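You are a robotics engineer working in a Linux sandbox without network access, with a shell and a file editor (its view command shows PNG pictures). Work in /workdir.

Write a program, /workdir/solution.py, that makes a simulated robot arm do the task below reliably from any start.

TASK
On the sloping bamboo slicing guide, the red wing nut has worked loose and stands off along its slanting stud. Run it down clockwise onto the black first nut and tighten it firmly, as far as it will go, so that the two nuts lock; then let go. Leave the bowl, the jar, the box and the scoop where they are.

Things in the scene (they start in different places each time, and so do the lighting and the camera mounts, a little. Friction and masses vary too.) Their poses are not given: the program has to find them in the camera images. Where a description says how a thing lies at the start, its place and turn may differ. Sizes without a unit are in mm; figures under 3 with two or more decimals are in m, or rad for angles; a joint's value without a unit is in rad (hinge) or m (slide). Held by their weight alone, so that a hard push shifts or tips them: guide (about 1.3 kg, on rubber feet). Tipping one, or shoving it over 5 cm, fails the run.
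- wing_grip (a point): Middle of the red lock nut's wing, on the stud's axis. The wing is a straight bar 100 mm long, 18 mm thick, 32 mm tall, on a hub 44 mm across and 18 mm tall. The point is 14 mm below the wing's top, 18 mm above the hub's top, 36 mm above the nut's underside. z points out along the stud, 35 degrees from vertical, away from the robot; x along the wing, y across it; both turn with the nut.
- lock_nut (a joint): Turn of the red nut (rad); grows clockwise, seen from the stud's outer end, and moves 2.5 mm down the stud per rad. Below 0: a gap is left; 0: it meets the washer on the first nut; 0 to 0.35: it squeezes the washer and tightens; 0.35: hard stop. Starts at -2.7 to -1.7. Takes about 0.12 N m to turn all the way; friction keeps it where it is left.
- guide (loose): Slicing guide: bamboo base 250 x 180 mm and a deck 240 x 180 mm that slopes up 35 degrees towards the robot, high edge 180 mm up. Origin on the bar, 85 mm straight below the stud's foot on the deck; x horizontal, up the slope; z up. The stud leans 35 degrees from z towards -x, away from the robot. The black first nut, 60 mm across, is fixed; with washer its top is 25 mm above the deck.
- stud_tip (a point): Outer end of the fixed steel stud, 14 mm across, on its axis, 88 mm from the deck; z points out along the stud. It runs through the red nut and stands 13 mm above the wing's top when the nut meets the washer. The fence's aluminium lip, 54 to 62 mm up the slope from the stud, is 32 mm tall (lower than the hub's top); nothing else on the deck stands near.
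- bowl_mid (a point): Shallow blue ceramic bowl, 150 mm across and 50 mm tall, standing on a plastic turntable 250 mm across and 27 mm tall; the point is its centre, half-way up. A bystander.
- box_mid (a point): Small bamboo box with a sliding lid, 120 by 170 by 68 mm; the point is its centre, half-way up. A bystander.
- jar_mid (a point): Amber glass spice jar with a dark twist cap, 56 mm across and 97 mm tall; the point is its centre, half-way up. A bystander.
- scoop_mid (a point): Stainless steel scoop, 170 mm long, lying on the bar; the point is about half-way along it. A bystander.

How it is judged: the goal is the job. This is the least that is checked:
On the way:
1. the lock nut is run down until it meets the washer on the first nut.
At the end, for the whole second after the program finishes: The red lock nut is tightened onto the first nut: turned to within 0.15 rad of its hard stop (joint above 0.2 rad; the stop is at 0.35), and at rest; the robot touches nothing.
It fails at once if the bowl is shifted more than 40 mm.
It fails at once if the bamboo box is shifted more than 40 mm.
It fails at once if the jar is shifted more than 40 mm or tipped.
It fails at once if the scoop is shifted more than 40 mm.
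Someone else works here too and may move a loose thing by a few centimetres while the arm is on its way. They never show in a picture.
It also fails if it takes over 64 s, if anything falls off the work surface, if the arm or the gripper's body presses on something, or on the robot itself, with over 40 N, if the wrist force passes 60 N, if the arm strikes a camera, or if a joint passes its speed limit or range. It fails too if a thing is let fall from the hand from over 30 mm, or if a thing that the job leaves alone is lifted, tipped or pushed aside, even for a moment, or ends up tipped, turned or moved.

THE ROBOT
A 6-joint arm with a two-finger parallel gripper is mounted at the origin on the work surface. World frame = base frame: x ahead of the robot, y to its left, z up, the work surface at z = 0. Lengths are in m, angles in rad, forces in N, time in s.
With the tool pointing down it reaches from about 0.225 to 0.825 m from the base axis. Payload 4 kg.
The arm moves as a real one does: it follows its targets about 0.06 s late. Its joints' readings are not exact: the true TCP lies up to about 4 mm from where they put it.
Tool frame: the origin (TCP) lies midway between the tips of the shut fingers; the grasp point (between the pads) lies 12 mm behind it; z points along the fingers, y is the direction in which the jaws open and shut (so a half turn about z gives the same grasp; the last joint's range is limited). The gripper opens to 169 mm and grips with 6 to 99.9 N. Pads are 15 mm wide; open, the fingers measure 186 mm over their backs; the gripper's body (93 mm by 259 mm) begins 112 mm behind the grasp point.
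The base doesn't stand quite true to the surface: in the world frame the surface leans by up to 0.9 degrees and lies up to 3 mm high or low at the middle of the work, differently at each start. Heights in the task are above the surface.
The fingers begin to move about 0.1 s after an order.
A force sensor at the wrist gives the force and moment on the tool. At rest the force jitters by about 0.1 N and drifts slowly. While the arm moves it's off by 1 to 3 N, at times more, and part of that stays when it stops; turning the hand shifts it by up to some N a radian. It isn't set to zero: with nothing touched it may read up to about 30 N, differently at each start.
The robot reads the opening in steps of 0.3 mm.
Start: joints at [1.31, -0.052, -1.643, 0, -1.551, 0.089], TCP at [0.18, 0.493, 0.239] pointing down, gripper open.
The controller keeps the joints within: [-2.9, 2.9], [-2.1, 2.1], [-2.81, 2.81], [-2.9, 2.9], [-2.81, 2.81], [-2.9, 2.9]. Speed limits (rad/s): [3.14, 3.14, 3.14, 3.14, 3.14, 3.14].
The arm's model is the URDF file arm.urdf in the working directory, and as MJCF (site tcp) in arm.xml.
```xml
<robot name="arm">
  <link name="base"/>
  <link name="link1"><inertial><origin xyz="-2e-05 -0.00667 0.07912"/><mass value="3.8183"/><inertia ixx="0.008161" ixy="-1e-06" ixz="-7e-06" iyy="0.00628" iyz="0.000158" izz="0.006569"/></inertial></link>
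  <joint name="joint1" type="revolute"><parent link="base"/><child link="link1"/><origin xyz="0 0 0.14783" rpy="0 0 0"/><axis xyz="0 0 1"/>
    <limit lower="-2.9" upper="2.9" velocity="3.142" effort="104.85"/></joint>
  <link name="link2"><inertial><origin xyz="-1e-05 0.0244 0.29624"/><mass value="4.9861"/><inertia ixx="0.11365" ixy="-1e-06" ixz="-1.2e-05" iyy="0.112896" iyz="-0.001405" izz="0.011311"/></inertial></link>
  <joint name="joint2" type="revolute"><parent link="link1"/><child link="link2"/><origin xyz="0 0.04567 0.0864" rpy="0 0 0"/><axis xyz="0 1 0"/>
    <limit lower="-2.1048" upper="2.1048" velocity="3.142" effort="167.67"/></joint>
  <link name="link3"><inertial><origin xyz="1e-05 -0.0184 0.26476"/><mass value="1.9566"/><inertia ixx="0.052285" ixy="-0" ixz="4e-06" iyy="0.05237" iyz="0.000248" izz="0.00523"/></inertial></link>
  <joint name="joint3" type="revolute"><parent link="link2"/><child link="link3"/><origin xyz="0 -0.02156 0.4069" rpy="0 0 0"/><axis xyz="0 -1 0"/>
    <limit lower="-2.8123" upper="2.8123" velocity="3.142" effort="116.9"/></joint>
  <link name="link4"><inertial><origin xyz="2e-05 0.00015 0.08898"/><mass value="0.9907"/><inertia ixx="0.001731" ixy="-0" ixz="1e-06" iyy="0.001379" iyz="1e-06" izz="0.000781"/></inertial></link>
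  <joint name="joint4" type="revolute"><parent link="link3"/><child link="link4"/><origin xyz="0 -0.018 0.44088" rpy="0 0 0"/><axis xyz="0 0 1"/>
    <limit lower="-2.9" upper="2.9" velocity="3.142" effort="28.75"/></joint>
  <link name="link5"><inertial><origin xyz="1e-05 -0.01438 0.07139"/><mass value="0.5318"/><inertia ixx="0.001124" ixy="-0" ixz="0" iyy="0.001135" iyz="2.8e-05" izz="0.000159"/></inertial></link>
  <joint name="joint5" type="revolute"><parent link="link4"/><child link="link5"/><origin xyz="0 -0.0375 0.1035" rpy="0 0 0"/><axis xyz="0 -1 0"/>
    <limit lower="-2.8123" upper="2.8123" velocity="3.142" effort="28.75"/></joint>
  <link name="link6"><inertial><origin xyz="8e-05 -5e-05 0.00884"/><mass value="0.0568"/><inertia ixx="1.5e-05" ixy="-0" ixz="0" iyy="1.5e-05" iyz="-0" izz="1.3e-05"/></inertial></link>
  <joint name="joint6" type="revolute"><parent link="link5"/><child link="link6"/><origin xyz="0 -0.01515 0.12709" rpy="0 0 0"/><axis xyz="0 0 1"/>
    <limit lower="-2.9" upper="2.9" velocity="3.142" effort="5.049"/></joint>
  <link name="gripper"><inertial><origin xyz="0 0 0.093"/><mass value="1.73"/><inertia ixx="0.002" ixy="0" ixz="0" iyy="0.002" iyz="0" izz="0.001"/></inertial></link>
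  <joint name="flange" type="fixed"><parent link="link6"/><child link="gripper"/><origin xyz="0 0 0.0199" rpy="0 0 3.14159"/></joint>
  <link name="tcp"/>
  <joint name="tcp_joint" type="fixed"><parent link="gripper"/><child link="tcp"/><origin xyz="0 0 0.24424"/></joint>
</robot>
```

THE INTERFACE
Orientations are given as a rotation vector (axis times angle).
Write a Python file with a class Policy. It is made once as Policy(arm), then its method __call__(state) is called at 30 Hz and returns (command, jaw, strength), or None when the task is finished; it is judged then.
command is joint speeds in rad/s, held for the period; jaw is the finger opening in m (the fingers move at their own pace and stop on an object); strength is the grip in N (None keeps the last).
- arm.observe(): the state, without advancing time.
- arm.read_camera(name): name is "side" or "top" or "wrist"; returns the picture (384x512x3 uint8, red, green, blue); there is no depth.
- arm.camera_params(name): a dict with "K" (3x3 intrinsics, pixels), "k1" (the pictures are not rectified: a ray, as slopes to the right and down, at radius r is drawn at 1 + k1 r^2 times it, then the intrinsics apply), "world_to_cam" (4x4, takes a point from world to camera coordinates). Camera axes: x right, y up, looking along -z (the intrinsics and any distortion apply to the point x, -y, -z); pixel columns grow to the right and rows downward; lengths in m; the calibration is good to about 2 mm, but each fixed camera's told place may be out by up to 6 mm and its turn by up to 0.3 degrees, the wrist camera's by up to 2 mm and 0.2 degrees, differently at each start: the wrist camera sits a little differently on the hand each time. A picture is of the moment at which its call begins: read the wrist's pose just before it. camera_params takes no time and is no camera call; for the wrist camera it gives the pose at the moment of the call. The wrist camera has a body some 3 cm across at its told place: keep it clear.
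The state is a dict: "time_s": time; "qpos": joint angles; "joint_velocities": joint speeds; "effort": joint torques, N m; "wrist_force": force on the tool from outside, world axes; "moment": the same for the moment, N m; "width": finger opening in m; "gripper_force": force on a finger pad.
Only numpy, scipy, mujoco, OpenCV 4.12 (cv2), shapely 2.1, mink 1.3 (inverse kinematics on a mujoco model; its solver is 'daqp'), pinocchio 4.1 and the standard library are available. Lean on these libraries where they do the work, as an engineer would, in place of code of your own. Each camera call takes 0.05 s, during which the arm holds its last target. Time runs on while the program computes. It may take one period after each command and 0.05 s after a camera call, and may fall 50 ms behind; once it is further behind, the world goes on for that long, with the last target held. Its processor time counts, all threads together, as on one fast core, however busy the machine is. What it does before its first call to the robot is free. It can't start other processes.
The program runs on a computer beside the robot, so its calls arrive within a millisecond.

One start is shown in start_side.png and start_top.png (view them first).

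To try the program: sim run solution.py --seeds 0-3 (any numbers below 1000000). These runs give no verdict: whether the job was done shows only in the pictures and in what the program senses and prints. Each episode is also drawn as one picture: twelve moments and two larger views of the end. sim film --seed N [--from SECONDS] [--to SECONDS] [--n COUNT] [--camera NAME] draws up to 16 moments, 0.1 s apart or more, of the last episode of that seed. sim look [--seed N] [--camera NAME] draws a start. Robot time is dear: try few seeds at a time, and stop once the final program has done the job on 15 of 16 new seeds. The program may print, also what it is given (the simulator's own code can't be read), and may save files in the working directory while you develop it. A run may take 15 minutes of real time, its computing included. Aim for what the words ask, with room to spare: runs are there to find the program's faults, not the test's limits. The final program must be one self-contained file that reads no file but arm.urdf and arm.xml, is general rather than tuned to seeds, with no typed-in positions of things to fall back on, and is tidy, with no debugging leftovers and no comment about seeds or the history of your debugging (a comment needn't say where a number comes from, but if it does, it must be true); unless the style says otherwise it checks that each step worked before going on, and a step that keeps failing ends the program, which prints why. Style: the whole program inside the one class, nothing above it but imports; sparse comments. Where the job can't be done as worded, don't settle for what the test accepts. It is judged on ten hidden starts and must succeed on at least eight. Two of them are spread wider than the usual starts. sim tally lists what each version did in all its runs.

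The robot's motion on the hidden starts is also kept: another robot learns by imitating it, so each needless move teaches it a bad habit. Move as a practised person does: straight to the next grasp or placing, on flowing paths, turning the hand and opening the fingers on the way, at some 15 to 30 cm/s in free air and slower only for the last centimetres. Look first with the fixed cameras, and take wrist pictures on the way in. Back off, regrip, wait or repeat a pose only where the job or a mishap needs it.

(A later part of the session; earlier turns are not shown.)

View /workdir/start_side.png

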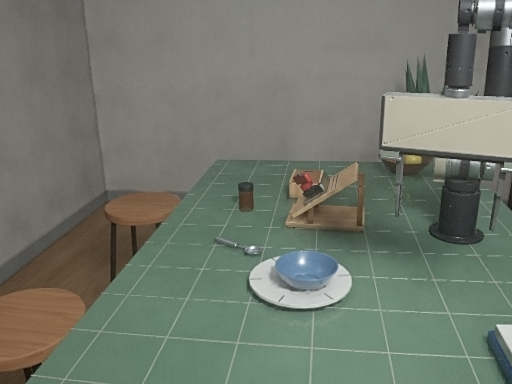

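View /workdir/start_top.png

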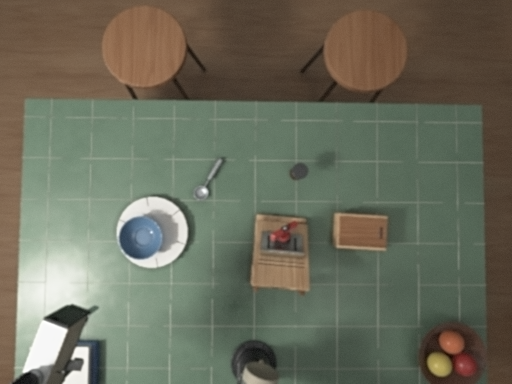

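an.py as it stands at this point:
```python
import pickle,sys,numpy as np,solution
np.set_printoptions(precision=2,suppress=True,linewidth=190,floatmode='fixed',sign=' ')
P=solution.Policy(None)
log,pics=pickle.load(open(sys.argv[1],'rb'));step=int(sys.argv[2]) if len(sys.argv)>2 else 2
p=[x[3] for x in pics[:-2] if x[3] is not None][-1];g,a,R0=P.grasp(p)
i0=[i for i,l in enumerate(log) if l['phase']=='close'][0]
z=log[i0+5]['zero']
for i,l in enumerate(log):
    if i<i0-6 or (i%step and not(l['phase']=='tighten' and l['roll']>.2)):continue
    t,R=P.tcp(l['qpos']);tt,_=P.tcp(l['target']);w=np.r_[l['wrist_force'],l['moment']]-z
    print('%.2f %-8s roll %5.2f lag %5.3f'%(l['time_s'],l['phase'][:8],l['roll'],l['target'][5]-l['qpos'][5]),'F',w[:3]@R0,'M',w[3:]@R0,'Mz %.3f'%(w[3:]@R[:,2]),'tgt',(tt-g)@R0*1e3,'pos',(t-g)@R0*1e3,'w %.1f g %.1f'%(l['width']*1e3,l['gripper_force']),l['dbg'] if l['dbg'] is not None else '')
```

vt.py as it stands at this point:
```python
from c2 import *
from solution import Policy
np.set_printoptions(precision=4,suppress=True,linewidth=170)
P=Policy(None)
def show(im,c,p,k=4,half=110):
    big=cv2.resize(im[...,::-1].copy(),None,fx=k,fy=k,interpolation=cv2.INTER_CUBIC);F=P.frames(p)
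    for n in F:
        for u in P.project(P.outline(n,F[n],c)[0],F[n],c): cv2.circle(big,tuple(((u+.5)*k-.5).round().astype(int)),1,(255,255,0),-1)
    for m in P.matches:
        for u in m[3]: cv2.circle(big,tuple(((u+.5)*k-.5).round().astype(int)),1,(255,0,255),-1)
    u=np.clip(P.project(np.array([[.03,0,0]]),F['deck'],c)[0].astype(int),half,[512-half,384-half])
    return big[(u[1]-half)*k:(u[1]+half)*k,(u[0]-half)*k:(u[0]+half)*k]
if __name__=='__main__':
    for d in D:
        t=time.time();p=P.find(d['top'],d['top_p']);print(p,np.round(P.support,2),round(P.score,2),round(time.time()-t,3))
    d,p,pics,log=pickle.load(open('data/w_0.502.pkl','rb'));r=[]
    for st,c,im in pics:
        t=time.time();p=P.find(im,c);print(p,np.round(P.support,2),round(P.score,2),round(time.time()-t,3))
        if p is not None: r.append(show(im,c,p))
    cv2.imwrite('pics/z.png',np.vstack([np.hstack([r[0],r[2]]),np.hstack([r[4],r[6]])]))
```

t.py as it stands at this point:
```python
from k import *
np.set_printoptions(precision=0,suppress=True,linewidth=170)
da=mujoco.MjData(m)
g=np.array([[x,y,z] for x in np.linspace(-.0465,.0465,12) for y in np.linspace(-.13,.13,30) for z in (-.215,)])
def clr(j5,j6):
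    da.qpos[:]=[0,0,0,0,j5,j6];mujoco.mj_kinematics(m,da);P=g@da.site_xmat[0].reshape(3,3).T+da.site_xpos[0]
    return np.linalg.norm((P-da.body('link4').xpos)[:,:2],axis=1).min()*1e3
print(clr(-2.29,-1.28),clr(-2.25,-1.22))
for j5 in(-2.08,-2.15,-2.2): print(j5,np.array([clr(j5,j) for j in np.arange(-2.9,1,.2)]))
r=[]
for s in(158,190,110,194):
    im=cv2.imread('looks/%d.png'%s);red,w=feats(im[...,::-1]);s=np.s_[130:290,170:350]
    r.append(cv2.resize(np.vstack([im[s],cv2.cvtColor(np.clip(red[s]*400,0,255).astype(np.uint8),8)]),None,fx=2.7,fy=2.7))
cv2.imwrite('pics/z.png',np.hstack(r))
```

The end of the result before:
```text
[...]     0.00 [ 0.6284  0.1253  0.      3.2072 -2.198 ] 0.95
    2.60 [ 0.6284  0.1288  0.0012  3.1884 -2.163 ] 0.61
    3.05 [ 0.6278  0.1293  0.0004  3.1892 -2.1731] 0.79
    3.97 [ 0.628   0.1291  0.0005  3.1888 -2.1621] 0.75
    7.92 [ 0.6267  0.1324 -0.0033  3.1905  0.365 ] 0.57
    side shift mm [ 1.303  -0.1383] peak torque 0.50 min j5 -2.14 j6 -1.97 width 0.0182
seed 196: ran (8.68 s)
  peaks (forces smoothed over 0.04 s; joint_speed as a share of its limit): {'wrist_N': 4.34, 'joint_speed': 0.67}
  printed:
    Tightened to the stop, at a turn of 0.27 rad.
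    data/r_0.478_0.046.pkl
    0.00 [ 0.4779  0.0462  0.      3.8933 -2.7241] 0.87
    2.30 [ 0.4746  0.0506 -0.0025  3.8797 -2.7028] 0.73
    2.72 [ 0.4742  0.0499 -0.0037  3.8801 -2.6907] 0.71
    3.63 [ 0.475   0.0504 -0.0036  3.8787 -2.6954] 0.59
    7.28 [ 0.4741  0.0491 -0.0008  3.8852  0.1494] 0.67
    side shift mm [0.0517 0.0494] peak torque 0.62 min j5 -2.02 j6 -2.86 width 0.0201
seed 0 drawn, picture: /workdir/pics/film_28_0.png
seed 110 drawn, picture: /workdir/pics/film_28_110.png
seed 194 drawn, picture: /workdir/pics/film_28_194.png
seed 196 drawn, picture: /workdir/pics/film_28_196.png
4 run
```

```bash
cd /workdir; python an.py data/r_0.478_0.046.pkl 2; python an.py data/r_0.648_-0.053.pkl 4 | cut -c1-170; python - <<'E'
import pickle,numpy as np
for f in('0.628_0.125','0.504_-0.118'):
    log,p=pickle.load(open('data/r_%s.pkl'%f,'rb'));t=np.array([l['time_s'] for l in log]);d=np.diff(t);print([(round(t[i],2),round(d[i],3)) for i in np.where(d>.04)[0]])
E
cat > t.py <<'E'
from vt import *
fo=P.fit_outlines
def f(*a):
    r=fo(*a);P.last=r[0];print(r);return r
P.fit_outlines=f;P.matches=[]
r=[]
for n,i in(('0.648_-0.053',1),('0.648_-0.053',4),('0.478_0.046',4),('0.478_0.046',3)):
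    log,pics=pickle.load(open('data/r_%s.pkl'%n,'rb'));t,im,c,p,_=pics[i];P.turn=-2.2 if p is None else p[4];P.find(im,c,.004);r.append(show(im,c,P.last,3,150))
cv2.imwrite('pics/z.png',np.vstack([np.hstack(r[:2]),np.hstack(r[2:])]))
E
python t.py
```

View /workdir/pics/z.png

```text
3.47 approach roll -2.51 lag -0.004 F [ 0.54  0.03 -0.32] M [-0.01 -0.01 -0.00] Mz -0.004 tgt [-0.71 -0.19 -3.87] pos [ -0.50  -1.60 -10.46] w 59.9 g 0.0 
3.53 approach roll -2.51 lag -0.003 F [ 0.67 -0.15  0.27] M [-0.00 -0.01  0.01] Mz 0.006 tgt [-0.70 -0.19 -0.99] pos [-0.55 -1.45 -7.10] w 59.9 g 0.0 
3.60 approach roll -2.51 lag -0.003 F [ 0.07  0.38  0.15] M [ 0.01 -0.00  0.00] Mz 0.004 tgt [-0.70 -0.19  0.65] pos [-0.62 -1.33 -4.11] w 59.9 g 0.0 
3.72 close    roll -2.51 lag -0.003 F [ 0.12 -0.02  0.32] M [-0.00  0.00 -0.00] Mz -0.002 tgt [-0.70 -0.19  0.65] pos [-0.69 -1.21 -1.69] w 59.9 g 0.0 
3.78 close    roll -2.51 lag -0.003 F [-0.12  0.08 -0.09] M [-0.00 -0.01  0.00] Mz 0.003 tgt [-0.70 -0.19  0.65] pos [-0.71 -1.15 -1.79] w 59.9 g 0.0 
3.85 close    roll -2.51 lag -0.003 F [-0.13 -0.07 -0.19] M [ 0.00 -0.00 -0.00] Mz -0.000 tgt [-0.70 -0.19  0.65] pos [-0.72 -1.14 -1.83] w 51.5 g 0.0 
3.92 close    roll -2.51 lag -0.003 F [-0.15 -0.07 -0.01] M [-0.00 -0.01  0.00] Mz 0.000 tgt [-0.70 -0.19  0.65] pos [-0.73 -1.14 -1.85] w 36.6 g 0.0 
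3.98 close    roll -2.51 lag -0.003 F [-5.72  0.85 -0.42] M [-1.21 -1.58 -0.06] Mz -0.067 tgt [-0.83 -0.17  0.67] pos [-1.29 -0.31 -1.97] w 20.3 g 7.8 
4.05 tighten  roll -2.51 lag 0.003 F [-0.48 -2.11 -3.03] M [ 0.61  0.17 -0.11] Mz -0.113 tgt [-0.87 -0.21  0.65] pos [-1.62  0.32 -1.95] w 20.1 g 16.7 
4.12 tighten  roll -2.48 lag 0.027 F [-1.77  1.81  1.17] M [-0.56 -0.46 -0.13] Mz -0.134 tgt [-0.90 -0.18  0.76] pos [-1.49 -0.03 -2.04] w 20.1 g 16.8 
4.18 tighten  roll -2.43 lag 0.054 F [-0.42 -0.62 -0.62] M [ 0.24  0.05 -0.14] Mz -0.143 tgt [-0.91 -0.18  0.91] pos [-1.60  0.22 -1.94] w 20.1 g 16.9 
4.25 tighten  roll -2.36 lag 0.082 F [-1.49  1.00 -0.17] M [-0.27 -0.24 -0.17] Mz -0.167 tgt [-0.93 -0.16  1.13] pos [-1.55  0.08 -1.85] w 20.1 g 16.9 
4.32 tighten  roll -2.26 lag 0.110 F [-1.17  0.53 -0.36] M [-0.13 -0.17 -0.20] Mz -0.198 tgt [-0.95 -0.14  1.39] pos [-1.57  0.14 -1.67] w 20.1 g 17.0 
4.38 tighten  roll -2.16 lag 0.123 F [-1.68  0.01 -0.14] M [-0.13 -0.21 -0.24] Mz -0.244 tgt [-0.97 -0.14  1.67] pos [-1.57  0.15 -1.45] w 20.1 g 17.0 
4.45 tighten  roll -2.06 lag 0.125 F [-1.98  0.86 -1.49] M [-0.21 -0.23 -0.28] Mz -0.277 tgt [-1.02 -0.12  1.93] pos [-1.58  0.15 -1.21] w 20.1 g 17.0 
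4.52 tighten  roll -1.96 lag 0.125 F [-0.28  0.36 -0.62] M [-0.16 -0.22 -0.32] Mz -0.318 tgt [-1.03 -0.12  2.21] pos [-1.60  0.17 -0.96] w 20.1 g 17.0 
4.58 tighten  roll -1.86 lag 0.125 F [-0.89  1.35 -0.51] M [-0.21 -0.27 -0.36] Mz -0.357 tgt [-1.04 -0.10  2.48] pos [-1.61  0.17 -0.71] w 20.1 g 17.0 
4.65 tighten  roll -1.76 lag 0.125 F [-0.81  2.10 -1.78] M [-0.19 -0.28 -0.39] Mz -0.392 tgt [-1.06 -0.05  2.74] pos [-1.63  0.18 -0.46] w 20.1 g 17.0 
4.72 tighten  roll -1.66 lag 0.125 F [ 0.13  1.57 -1.12] M [-0.16 -0.30 -0.43] Mz -0.435 tgt [-1.07 -0.01  3.00] pos [-1.65  0.20 -0.20] w 20.1 g 17.0 
4.78 tighten  roll -1.56 lag 0.125 F [-0.80  1.95 -0.70] M [-0.14 -0.30 -0.46] Mz -0.461 tgt [-1.09  0.05  3.27] pos [-1.67  0.21  0.04] w 20.1 g 17.0 
4.85 tighten  roll -1.46 lag 0.125 F [-0.92  1.86 -0.18] M [-0.08 -0.30 -0.50] Mz -0.498 tgt [-1.13  0.11  3.55] pos [-1.68  0.22  0.30] w 20.1 g 17.0 
4.92 tighten  roll -1.36 lag 0.125 F [-0.65  0.49 -1.23] M [-0.10 -0.31 -0.54] Mz -0.538 tgt [-1.13  0.11  3.81] pos [-1.70  0.22  0.55] w 20.1 g 17.0 
4.98 tighten  roll -1.26 lag 0.125 F [-0.85  1.26 -1.95] M [-0.08 -0.33 -0.55] Mz -0.554 tgt [-1.14  0.13  4.06] pos [-1.70  0.21  0.81] w 20.1 g 17.0 
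5.05 tighten  roll -1.16 lag 0.125 F [-0.55  1.70 -1.43] M [-0.05 -0.33 -0.57] Mz -0.575 tgt [-1.15  0.16  4.32] pos [-1.73  0.21  1.05] w 20.1 g 17.0 
5.12 tighten  roll -1.06 lag 0.125 F [-0.75  1.93 -2.03] M [-0.04 -0.32 -0.58] Mz -0.585 tgt [-1.17  0.20  4.58] pos [-1.74  0.21  1.30] w 20.1 g 17.0 
5.18 tighten  roll -0.96 lag 0.125 F [-0.75  1.88 -1.46] M [-0.02 -0.33 -0.60] Mz -0.598 tgt [-1.19  0.25  4.84] pos [-1.74  0.21  1.55] w 20.1 g 17.0 
5.25 tighten  roll -0.86 lag 0.125 F [-1.51  1.41 -1.59] M [-0.01 -0.33 -0.61] Mz -0.610 tgt [-1.23  0.30  5.09] pos [-1.76  0.20  1.80] w 20.1 g 17.0 
5.32 tighten  roll -0.76 lag 0.125 F [-1.09  2.34 -1.82] M [ 0.00 -0.33 -0.60] Mz -0.600 tgt [-1.27  0.37  5.35] pos [-1.76  0.19  2.06] w 20.1 g 17.0 
5.38 tighten  roll -0.66 lag 0.125 F [-1.83  2.32 -0.80] M [ 0.03 -0.31 -0.60] Mz -0.600 tgt [-1.32  0.46  5.61] pos [-1.77  0.19  2.30] w 20.1 g 17.0 
5.45 tighten  roll -0.56 lag 0.125 F [-1.73  1.82 -1.08] M [ 0.03 -0.30 -0.60] Mz -0.600 tgt [-1.37  0.52  5.88] pos [-1.78  0.19  2.55] w 20.1 g 17.0 
5.52 tighten  roll -0.46 lag 0.125 F [-2.57  2.20 -1.30] M [ 0.03 -0.30 -0.59] Mz -0.587 tgt [-1.45  0.59  6.13] pos [-1.79  0.18  2.80] w 20.1 g 17.0 
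5.58 tighten  roll -0.36 lag 0.125 F [-1.93  2.16 -1.04] M [ 0.03 -0.26 -0.57] Mz -0.572 tgt [-1.52  0.68  6.40] pos [-1.80  0.17  3.05] w 20.1 g 17.0 
5.65 tighten  roll -0.26 lag 0.125 F [-1.95  0.97 -1.16] M [ 0.03 -0.24 -0.56] Mz -0.559 tgt [-1.58  0.72  6.66] pos [-1.81  0.17  3.30] w 20.1 g 17.0 
5.72 tighten  roll -0.16 lag 0.125 F [-1.29  1.16 -1.71] M [ 0.03 -0.23 -0.53] Mz -0.530 tgt [-1.62  0.74  6.92] pos [-1.83  0.16  3.54] w 20.1 g 17.0 
5.78 tighten  roll -0.06 lag 0.125 F [-1.06  1.78 -1.35] M [ 0.02 -0.20 -0.50] Mz -0.504 tgt [-1.64  0.79  7.18] pos [-1.83  0.15  3.80] w 20.1 g 17.0 
5.85 tighten  roll  0.03 lag 0.121 F [-2.03  2.01 -1.71] M [ 0.03 -0.20 -0.47] Mz -0.466 tgt [-1.69  0.85  7.43] pos [-1.84  0.14  4.05] w 20.1 g 17.0 
5.92 tighten  roll  0.11 lag 0.101 F [-2.40  1.42 -1.51] M [ 0.04 -0.18 -0.42] Mz -0.425 tgt [-1.76  0.90  7.63] pos [-1.85  0.13  4.29] w 20.1 g 17.0 
5.98 tighten  roll  0.17 lag 0.079 F [-1.90  1.23 -0.72] M [ 0.04 -0.17 -0.40] Mz -0.398 tgt [-1.80  0.93  7.78] pos [-1.87  0.12  4.50] w 19.5 g 29.4 
6.05 tighten  roll  0.21 lag 0.062 F [-1.92  1.56 -1.25] M [ 0.02 -0.15 -0.37] Mz -0.374 tgt [-1.86  0.97  7.91] pos [-1.88  0.12  4.66] w 19.5 g 29.4 
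6.08 tighten  roll  0.23 lag 0.054 F [-2.15  1.77 -1.39] M [ 0.03 -0.13 -0.36] Mz -0.361 tgt [-1.90  1.00  7.96] pos [-1.88  0.12  4.73] w 19.5 g 29.4 
6.12 tighten  roll  0.25 lag 0.048 F [-1.87  1.93 -0.70] M [ 0.03 -0.12 -0.34] Mz -0.339 tgt [-1.93  1.04  8.02] pos [-1.89  0.11  4.79] w 19.5 g 29.3 
6.15 tighten  roll  0.26 lag 0.042 F [-1.74  1.64 -1.10] M [ 0.01 -0.12 -0.34] Mz -0.341 tgt [-1.96  1.06  8.06] pos [-1.89  0.11  4.84] w 19.5 g 29.3 
6.18 tighten  roll  0.28 lag 0.037 F [-1.62  2.14 -1.62] M [ 0.02 -0.11 -0.33] Mz -0.329 tgt [-1.98  1.10  8.10] pos [-1.89  0.10  4.89] w 19.5 g 29.3 
6.22 tighten  roll  0.29 lag 0.032 F [-1.90  1.28 -1.56] M [ 0.01 -0.09 -0.33] Mz -0.331 tgt [-2.01  1.12  8.13] pos [-1.90  0.10  4.93] w 19.5 g 29.3 
6.25 tighten  roll  0.29 lag 0.018 F [-1.85  1.59 -1.43] M [ 0.01 -0.09 -0.32] Mz -0.319 tgt [-2.01  1.12  8.13] pos [-1.90  0.10  4.96] w 19.5 g 29.3 
6.28 tighten  roll  0.29 lag 0.007 F [-1.71  1.88 -0.93] M [ 0.02 -0.08 -0.31] Mz -0.312 tgt [-2.01  1.12  8.13] pos [-1.90  0.10  5.00] w 19.5 g 29.3 
6.32 tighten  roll  0.29 lag 0.002 F [-1.34  1.77 -1.31] M [ 0.01 -0.10 -0.31] Mz -0.307 tgt [-2.01  1.12  8.13] pos [-1.90  0.10  5.01] w 19.5 g 29.3 
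6.35 tighten  roll  0.29 lag -0.001 F [-1.51  2.01 -1.52] M [-0.01 -0.11 -0.31] Mz -0.310 tgt [-2.01  1.12  8.13] pos [-1.90  0.09  5.02] w 19.5 g 29.2 
6.38 leave    roll  0.29 lag -0.002 F [-1.68  2.04 -1.75] M [-0.03 -0.13 -0.31] Mz -0.312 tgt [-2.01  1.12  8.13] pos [-1.89  0.09  5.02] w 19.5 g 29.2 
6.45 leave    roll  0.29 lag -0.002 F [-1.81  1.99 -1.98] M [-0.02 -0.13 -0.31] Mz -0.312 tgt [-2.01  1.12  8.13] pos [-1.89  0.09  5.03] w 19.5 g 29.2 
6.52 leave    roll  0.29 lag -0.004 F [-0.96  1.40 -0.01] M [ 0.19  0.13 -0.19] Mz -0.193 tgt [-2.01  1.12  8.13] pos [-1.78  0.10  5.14] w 22.5 g 0.0 
6.58 leave    roll  0.29 lag -0.004 F [-0.90  0.86 -0.20] M [ 0.24  0.16 -0.19] Mz -0.190 tgt [-2.01  1.12  8.13] pos [-1.77  0.07  5.38] w 35.2 g 0.0 
6.65 leave    roll  0.29 lag -0.004 F [-0.82  1.05 -0.01] M [ 0.24  0.15 -0.19] Mz -0.193 tgt [-2.03  1.11  6.39] pos [-1.81  0.09  5.44] w 50.7 g 0.0 
6.72 leave    roll  0.29 lag -0.005 F [-0.67  0.73  2.13] M [ 0.27  0.22 -0.20] Mz -0.198 tgt [-2.20  1.11  1.56] pos [-1.77  0.12  5.25] w 57.7 g 0.0 
6.78 leave    roll  0.29 lag -0.006 F [-1.14  0.65  1.81] M [ 0.26  0.15 -0.20] Mz -0.198 tgt [-2.78  1.10 -5.94] pos [-2.52  0.47  1.61] w 59.3 g 0.0 
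6.85 leave    roll  0.29 lag -0.006 F [-0.91  1.27  1.20] M [ 0.24  0.16 -0.19] Mz -0.189 tgt [ -4.01   1.10 -15.57] pos [-3.46  0.89 -5.49] w 59.9 g 0.0 
6.92 leave    roll  0.29 lag -0.006 F [ 0.03  1.12  1.46] M [ 0.24  0.17 -0.21] Mz -0.207 tgt [ -5.91   1.09 -26.59] pos [ -4.58   1.13 -14.93] w 59.9 g 0.0 
6.98 leave    roll  0.29 lag -0.007 F [-0.68  1.51  0.11] M [ 0.23  0.17 -0.20] Mz -0.198 tgt [ -8.31   1.08 -37.90] pos [ -6.16   1.02 -25.83] w 59.9 g 0.0 
7.05 leave    roll  0.29 lag -0.007 F [-1.28  1.57  0.23] M [ 0.24  0.15 -0.19] Mz -0.191 tgt [-10.77   1.08 -48.07] pos [ -8.33   0.87 -37.26] w 59.9 g 0.0 
7.12 leave    roll  0.29 lag -0.006 F [-1.70  1.30 -0.91] M [ 0.24  0.14 -0.19] Mz -0.189 tgt [-12.71   1.08 -55.44] pos [-10.74   0.73 -47.96] w 59.9 g 0.0 
7.18 leave    roll  0.29 lag -0.005 F [-1.05  1.23 -1.65] M [ 0.25  0.12 -0.19] Mz -0.187 tgt [-13.48   1.07 -58.25] pos [-12.81   0.58 -56.39] w 59.9 g 0.0 
7.25 leave    roll  0.29 lag -0.004 F [-1.30  0.65 -2.10] M [ 0.24  0.11 -0.19] Mz -0.185 tgt [-13.48   1.07 -58.25] pos [-13.90   0.40 -60.78] w 59.9 g 0.0 
4.52 approach roll -2.09 lag -0.002 F [-0.04  0.19  0.42] M [-0.05  0.01  0.00] Mz -0.001 tgt [-0.15 -0.29 -1.73] pos [-1.49 -1.80 -7.01] w 59.9 g 0.0 
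4.70 close    roll -2.09 lag -0.002 F [ 0.11 -0.54  0.57] M [ 0.03  0.01 -0.01] Mz -0.005 tgt [-0.15 -0.29 -0.26] pos [-1.67 -3.64 -1.14] w 59.9 g 0.0 
4.83 close    roll -2.09 lag -0.002 F [-0.03  0.45 -0.46] M [-0.05  0.01 -0.00] Mz -0.006 tgt [-0.15 -0.29 -0.26] pos [-1.76 -3.53 -1.19] w 51.5 g 0.0 
4.97 close    roll -2.09 lag -0.001 F [-0.56  0.10 -0.21] M [ 0.09  0.14 -0.00] Mz 0.000 tgt [-0.15 -0.29 -0.26] pos [-1.79 -3.79 -1.13] w 20.3 g 0.8 
5.10 tighten  roll -2.05 lag 0.028 F [ 3.56 -1.92 -2.29] M [ 0.51  0.76 -0.02] Mz 0.000 tgt [ 0.21 -0.45 -0.20] pos [-1.60 -3.80 -1.20] w 18.4 g 17.7 
5.23 tighten  roll -1.93 lag 0.086 F [ 4.42 -2.58 -3.80] M [ 0.51  1.01 -0.17] Mz -0.148 tgt [ 0.55 -0.64  0.07] pos [-1.46 -3.76 -1.04] w 18.4 g 17.7 
5.37 tighten  roll -1.74 lag 0.126 F [ 3.16 -1.94 -2.53] M [ 0.23  0.63 -0.12] Mz -0.116 tgt [ 0.86 -0.81  0.51] pos [-1.26 -3.66 -0.50] w 18.4 g 17.8 
5.50 tighten  roll -1.54 lag 0.129 F [ 3.77 -0.95 -3.61] M [ 0.31  0.69 -0.07] Mz -0.062 tgt [ 1.12 -0.89  0.97] pos [-0.89 -3.57  0.14] w 18.4 g 17.7 
5.63 tighten  roll -1.34 lag 0.129 F [ 4.42 -0.79 -3.73] M [ 0.22  0.91 -0.03] Mz -0.022 tgt [ 1.51 -0.94  1.43] pos [-0.53 -3.47  0.76] w 18.4 g 17.6 
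5.77 tighten  roll -1.14 lag 0.129 F [ 4.49  0.48 -2.68] M [ 0.18  0.93  0.02] Mz 0.025 tgt [ 1.90 -0.96  1.88] pos [-0.12 -3.36  1.35] w 18.2 g 17.7 
5.90 tighten  roll -0.94 lag 0.129 F [ 4.26  1.30 -2.41] M [ 0.12  0.99  0.06] Mz 0.059 tgt [ 2.21 -0.85  2.36] pos [ 0.31 -3.14  1.91] w 18.2 g 17.7 
6.03 tighten  roll -0.74 lag 0.129 F [ 4.08  0.46 -2.06] M [ 0.25  0.94  0.09] Mz 0.097 tgt [ 2.57 -0.74  2.86] pos [ 0.69 -2.79  2.48] w 18.2 g 17.7 
6.17 tighten  roll -0.54 lag 0.129 F [ 4.41  0.41 -2.54] M [ 0.23  1.03  0.12] Mz 0.121 tgt [ 2.90 -0.68  3.35] pos [ 1.11 -2.38  2.99] w 18.2 g 17.8 
6.30 tighten  roll -0.34 lag 0.129 F [ 2.43  1.43 -1.86] M [ 0.11  0.87  0.15] Mz 0.147 tgt [ 3.16 -0.58  3.86] pos [ 1.46 -1.85  3.48] w 17.9 g 17.8 
6.43 tighten  roll -0.14 lag 0.129 F [ 1.03  1.55 -0.41] M [ 0.09  0.55  0.14] Mz 0.139 tgt [ 3.26 -0.46  4.40] pos [ 1.76 -1.29  3.95] w 17.9 g 17.9 
6.57 tighten  roll  0.06 lag 0.119 F [ 0.35  3.10  2.73] M [-0.10  0.07  0.16] Mz 0.149 tgt [ 3.29 -0.33  4.99] pos [ 1.94 -0.61  4.37] w 17.9 g 17.9 
6.70 tighten  roll  0.18 lag 0.077 F [-0.57  3.74  4.64] M [-0.58  0.02  0.17] Mz 0.138 tgt [ 3.28 -0.06  5.48] pos [ 1.87 -0.07  4.76] w 17.9 g 31.9 
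6.73 tighten  roll  0.20 lag 0.068 F [-1.17  3.87  4.64] M [-0.60 -0.02  0.17] Mz 0.142 tgt [ 3.26  0.02  5.60] pos [ 1.85  0.05  4.84] w 17.9 g 31.9 
6.77 tighten  roll  0.22 lag 0.061 F [-0.85  3.78  4.72] M [-0.61 -0.02  0.16] Mz 0.133 tgt [ 3.24  0.09  5.70] pos [ 1.84  0.15  4.92] w 17.9 g 31.9 
6.80 tighten  roll  0.24 lag 0.054 F [-0.98  3.16  4.37] M [-0.61 -0.03  0.17] Mz 0.141 tgt [ 3.22  0.15  5.80] pos [ 1.81  0.25  4.98] w 17.9 g 31.9 
6.83 tighten  roll  0.26 lag 0.048 F [-1.49  3.66  3.73] M [-0.60 -0.05  0.16] Mz 0.134 tgt [ 3.19  0.22  5.89] pos [ 1.80  0.33  5.04] w 17.9 g 31.9 
6.87 tighten  roll  0.27 lag 0.042 F [-1.31  3.76  3.38] M [-0.58 -0.05  0.17] Mz 0.140 tgt [ 3.17  0.30  5.97] pos [ 1.78  0.41  5.09] w 17.9 g 31.9 
6.90 tighten  roll  0.28 lag 0.037 F [-1.47  3.42  2.39] M [-0.57 -0.05  0.16] Mz 0.136 tgt [ 3.14  0.36  6.03] pos [ 1.76  0.47  5.15] w 17.9 g 31.9 
6.93 tighten  roll  0.29 lag 0.033 F [-1.12  3.68  1.53] M [-0.53 -0.07  0.17] Mz 0.138 tgt [ 3.12  0.44  6.09] pos [ 1.75  0.54  5.20] w 17.9 g 31.9 
6.97 tighten  roll  0.30 lag 0.029 F [-1.70  3.00  1.36] M [-0.52 -0.07  0.17] Mz 0.142 tgt [ 3.08  0.49  6.14] pos [ 1.74  0.59  5.24] w 17.9 g 31.9 
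7.00 tighten  roll  0.31 lag 0.026 F [-1.70  2.79  1.28] M [-0.49 -0.09  0.17] Mz 0.144 tgt [ 3.05  0.54  6.19] pos [ 1.73  0.63  5.28] w 17.9 g 31.9 
7.03 tighten  roll  0.32 lag 0.023 F [-1.55  3.12  0.56] M [-0.47 -0.10  0.16] Mz 0.136 tgt [ 3.02  0.60  6.23] pos [ 1.72  0.67  5.31] w 17.9 g 31.9 
7.07 tighten  roll  0.33 lag 0.020 F [-1.28  2.95  0.56] M [-0.47 -0.12  0.17] Mz 0.145 tgt [ 3.00  0.66  6.27] pos [ 1.71  0.71  5.35] w 17.9 g 31.9 
7.10 tighten  roll  0.33 lag 0.019 F [-1.43  2.73 -0.07] M [-0.49 -0.13  0.16] Mz 0.136 tgt [ 2.97  0.71  6.30] pos [ 1.70  0.74  5.37] w 17.9 g 31.9 
7.13 tighten  roll  0.34 lag 0.018 F [-1.61  2.94 -0.67] M [-0.45 -0.15  0.16] Mz 0.137 tgt [ 2.94  0.76  6.33] pos [ 1.70  0.77  5.39] w 17.9 g 31.9 
7.17 tighten  roll  0.35 lag 0.017 F [-1.64  2.90 -1.08] M [-0.45 -0.16  0.16] Mz 0.139 tgt [ 2.91  0.82  6.35] pos [ 1.69  0.79  5.43] w 17.9 g 31.9 
7.20 tighten  roll  0.35 lag 0.017 F [-1.90  3.06 -1.46] M [-0.43 -0.17  0.16] Mz 0.138 tgt [ 2.88  0.88  6.38] pos [ 1.68  0.82  5.44] w 17.9 g 31.9 
7.23 tighten  roll  0.36 lag 0.016 F [-1.75  3.00 -2.19] M [-0.41 -0.17  0.16] Mz 0.140 tgt [ 2.84  0.93  6.39] pos [ 1.68  0.84  5.47] w 17.9 g 31.9 
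7.27 tighten  roll  0.37 lag 0.016 F [-1.72  3.27 -3.03] M [-0.39 -0.18  0.16] Mz 0.137 tgt [ 2.81  1.00  6.40] pos [ 1.67  0.87  5.50] w 17.9 g 31.9 
7.30 tighten  roll  0.37 lag 0.016 F [-1.77  3.01 -3.43] M [-0.37 -0.18  0.15] Mz 0.130 tgt [ 2.78  1.05  6.40] pos [ 1.66  0.90  5.53] w 17.9 g 31.9 
7.33 tighten  roll  0.38 lag 0.016 F [-1.95  2.70 -4.11] M [-0.34 -0.19  0.16] Mz 0.140 tgt [ 2.74  1.10  6.40] pos [ 1.66  0.93  5.56] w 17.9 g 31.9 
7.37 tighten  roll  0.39 lag 0.016 F [-1.94  2.59 -4.49] M [-0.32 -0.18  0.15] Mz 0.136 tgt [ 2.70  1.15  6.40] pos [ 1.65  0.95  5.59] w 17.9 g 31.9 
7.40 tighten  roll  0.39 lag 0.016 F [-1.79  2.39 -4.77] M [-0.34 -0.12  0.09] Mz 0.072 tgt [ 2.67  1.19  6.39] pos [ 1.63  0.95  5.60] w 17.9 g 32.0 
7.43 tighten  roll  0.40 lag 0.016 F [-1.12  2.61 -4.33] M [-0.37  0.05  0.00] Mz -0.018 tgt [ 2.65  1.24  6.39] pos [ 1.60  0.95  5.59] w 17.9 g 32.1 
7.47 tighten  roll  0.41 lag 0.017 F [-0.26  2.57 -4.24] M [-0.39  0.22 -0.10] Mz -0.124 tgt [ 2.65  1.28  6.39] pos [ 1.56  0.94  5.59] w 17.9 g 32.2 
7.50 tighten  roll  0.41 lag 0.017 F [-0.19  2.77 -4.27] M [-0.44  0.21 -0.19] Mz -0.210 tgt [ 2.65  1.33  6.38] pos [ 1.55  0.92  5.59] w 17.9 g 32.3 
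7.53 tighten  roll  0.42 lag 0.017 F [-0.57  3.22 -3.60] M [-0.48  0.22 -0.27] Mz -0.296 tgt [ 2.64  1.39  6.39] pos [ 1.55  0.91  5.59] w 17.9 g 32.5 
7.57 tighten  roll  0.42 lag 0.011 F [-0.74  3.46 -3.84] M [-0.54  0.23 -0.35] Mz -0.378 tgt [ 2.64  1.39  6.39] pos [ 1.53  0.91  5.59] w 17.9 g 32.7 
7.60 tighten  roll  0.42 lag 0.006 F [-0.62  3.57 -3.57] M [-0.58  0.25 -0.41] Mz -0.442 tgt [ 2.64  1.39  6.39] pos [ 1.53  0.90  5.60] w 17.9 g 32.9 
7.63 tighten  roll  0.42 lag 0.003 F [-0.47  3.64 -3.23] M [-0.60  0.25 -0.46] Mz -0.491 tgt [ 2.64  1.39  6.39] pos [ 1.53  0.89  5.58] w 17.9 g 33.0 
7.67 tighten  roll  0.42 lag 0.002 F [-0.58  3.78 -2.99] M [-0.61  0.26 -0.47] Mz -0.501 tgt [ 2.64  1.39  6.39] pos [ 1.52  0.89  5.58] w 17.9 g 33.0 
7.77 leave    roll  0.42 lag 0.000 F [-0.36  3.93 -2.10] M [-0.66  0.27 -0.49] Mz -0.523 tgt [ 2.64  1.39  6.39] pos [ 1.51  0.87  5.57] w 17.9 g 33.1 
7.90 leave    roll  0.42 lag -0.007 F [-1.67  1.24 -0.08] M [ 0.32  0.15  0.25] Mz 0.263 tgt [ 2.64  1.39  6.39] pos [ 1.06 -2.21  6.06] w 33.6 g 0.0 
8.03 leave    roll  0.42 lag -0.004 F [-1.76  0.88  0.91] M [ 0.37  0.13  0.24] Mz 0.256 tgt [ 2.45  1.38 -0.18] pos [ 0.51 -4.10  5.80] w 57.5 g 0.0 
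8.17 leave    roll  0.42 lag -0.002 F [-1.12  0.38  0.75] M [ 0.38  0.18  0.25] Mz 0.269 tgt [  0.64   1.37 -17.30] pos [ 0.16 -4.06 -3.71] w 59.9 g 0.0 
8.30 leave    roll  0.42 lag -0.000 F [-1.70  1.84  0.11] M [ 0.33  0.11  0.25] Mz 0.283 tgt [ -3.67   1.36 -39.62] pos [ -2.59  -2.78 -25.39] w 59.9 g 0.0 
8.43 leave    roll  0.42 lag -0.000 F [-3.18  1.18  0.22] M [ 0.32  0.00  0.25] Mz 0.298 tgt [ -8.07   1.35 -57.15] pos [ -7.60  -1.54 -49.10] w 59.9 g 0.0 
8.57 leave    roll  0.42 lag -0.001 F [-3.37  1.69 -1.89] M [ 0.31 -0.09  0.25] Mz 0.304 tgt [ -8.85   1.35 -59.97] pos [-11.16  -0.58 -62.75] w 59.9 g 0.0 
[(np.float64(0.0), np.float64(0.133)), (np.float64(2.6), np.float64(0.083)), (np.float64(3.05), np.float64(0.083)), (np.float64(3.97), np.float64(0.083))]
[(np.float64(0.0), np.float64(0.133)), (np.float64(3.0), np.float64(0.083)), (np.float64(3.42), np.float64(0.083)), (np.float64(4.33), np.float64(0.083))]
(array([ 0.6426, -0.0474, -0.0029,  2.9565, -2.0905]), np.float64(0.050505050505050504))
(array([ 0.6403, -0.0465, -0.0063,  2.8857, -2.2399]), np.float64(0.1326530612244898))
(array([ 0.6391, -0.0469,  0.0008,  2.8574, -2.3701]), np.float64(0.20618556701030927))
(array([ 0.6383, -0.0468,  0.0064,  2.8548, -2.4349]), np.float64(0.2653061224489796))
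(array([ 0.6572, -0.0532, -0.0029,  2.8464, -2.0773]), np.float64(0.4444444444444444))
(array([ 0.6566, -0.0533, -0.0032,  2.8426, -2.0819]), np.float64(0.5050505050505051))
(array([ 0.6567, -0.0533, -0.0032,  2.8429, -2.0812]), np.float64(0.494949494949495))
(array([ 0.6567, -0.0533, -0.0032,  2.8428, -2.0813]), np.float64(0.6161616161616161))
(array([ 0.4742,  0.0491, -0.0008,  3.8817,  0.131 ]), np.float64(0.5959595959595959))
(array([ 0.474 ,  0.049 , -0.0009,  3.885 ,  0.1457]), np.float64(0.6494845360824743))
(array([ 0.4741,  0.0491, -0.0008,  3.8854,  0.1495]), np.float64(0.6494845360824743))
(array([ 0.4741,  0.0491, -0.0008,  3.8852,  0.1493]), np.float64(0.6701030927835051))
(array([ 0.4743,  0.0496, -0.0034,  3.8756, -2.698 ]), np.float64(0.336734693877551))
(array([ 0.475 ,  0.0503, -0.0035,  3.878 , -2.6952]), np.float64(0.40816326530612246))
(array([ 0.475 ,  0.0504, -0.0036,  3.8784, -2.6932]), np.float64(0.4387755102040816))
(array([ 0.475 ,  0.0504, -0.0036,  3.8785, -2.6947]), np.float64(0.5918367346938775))
```

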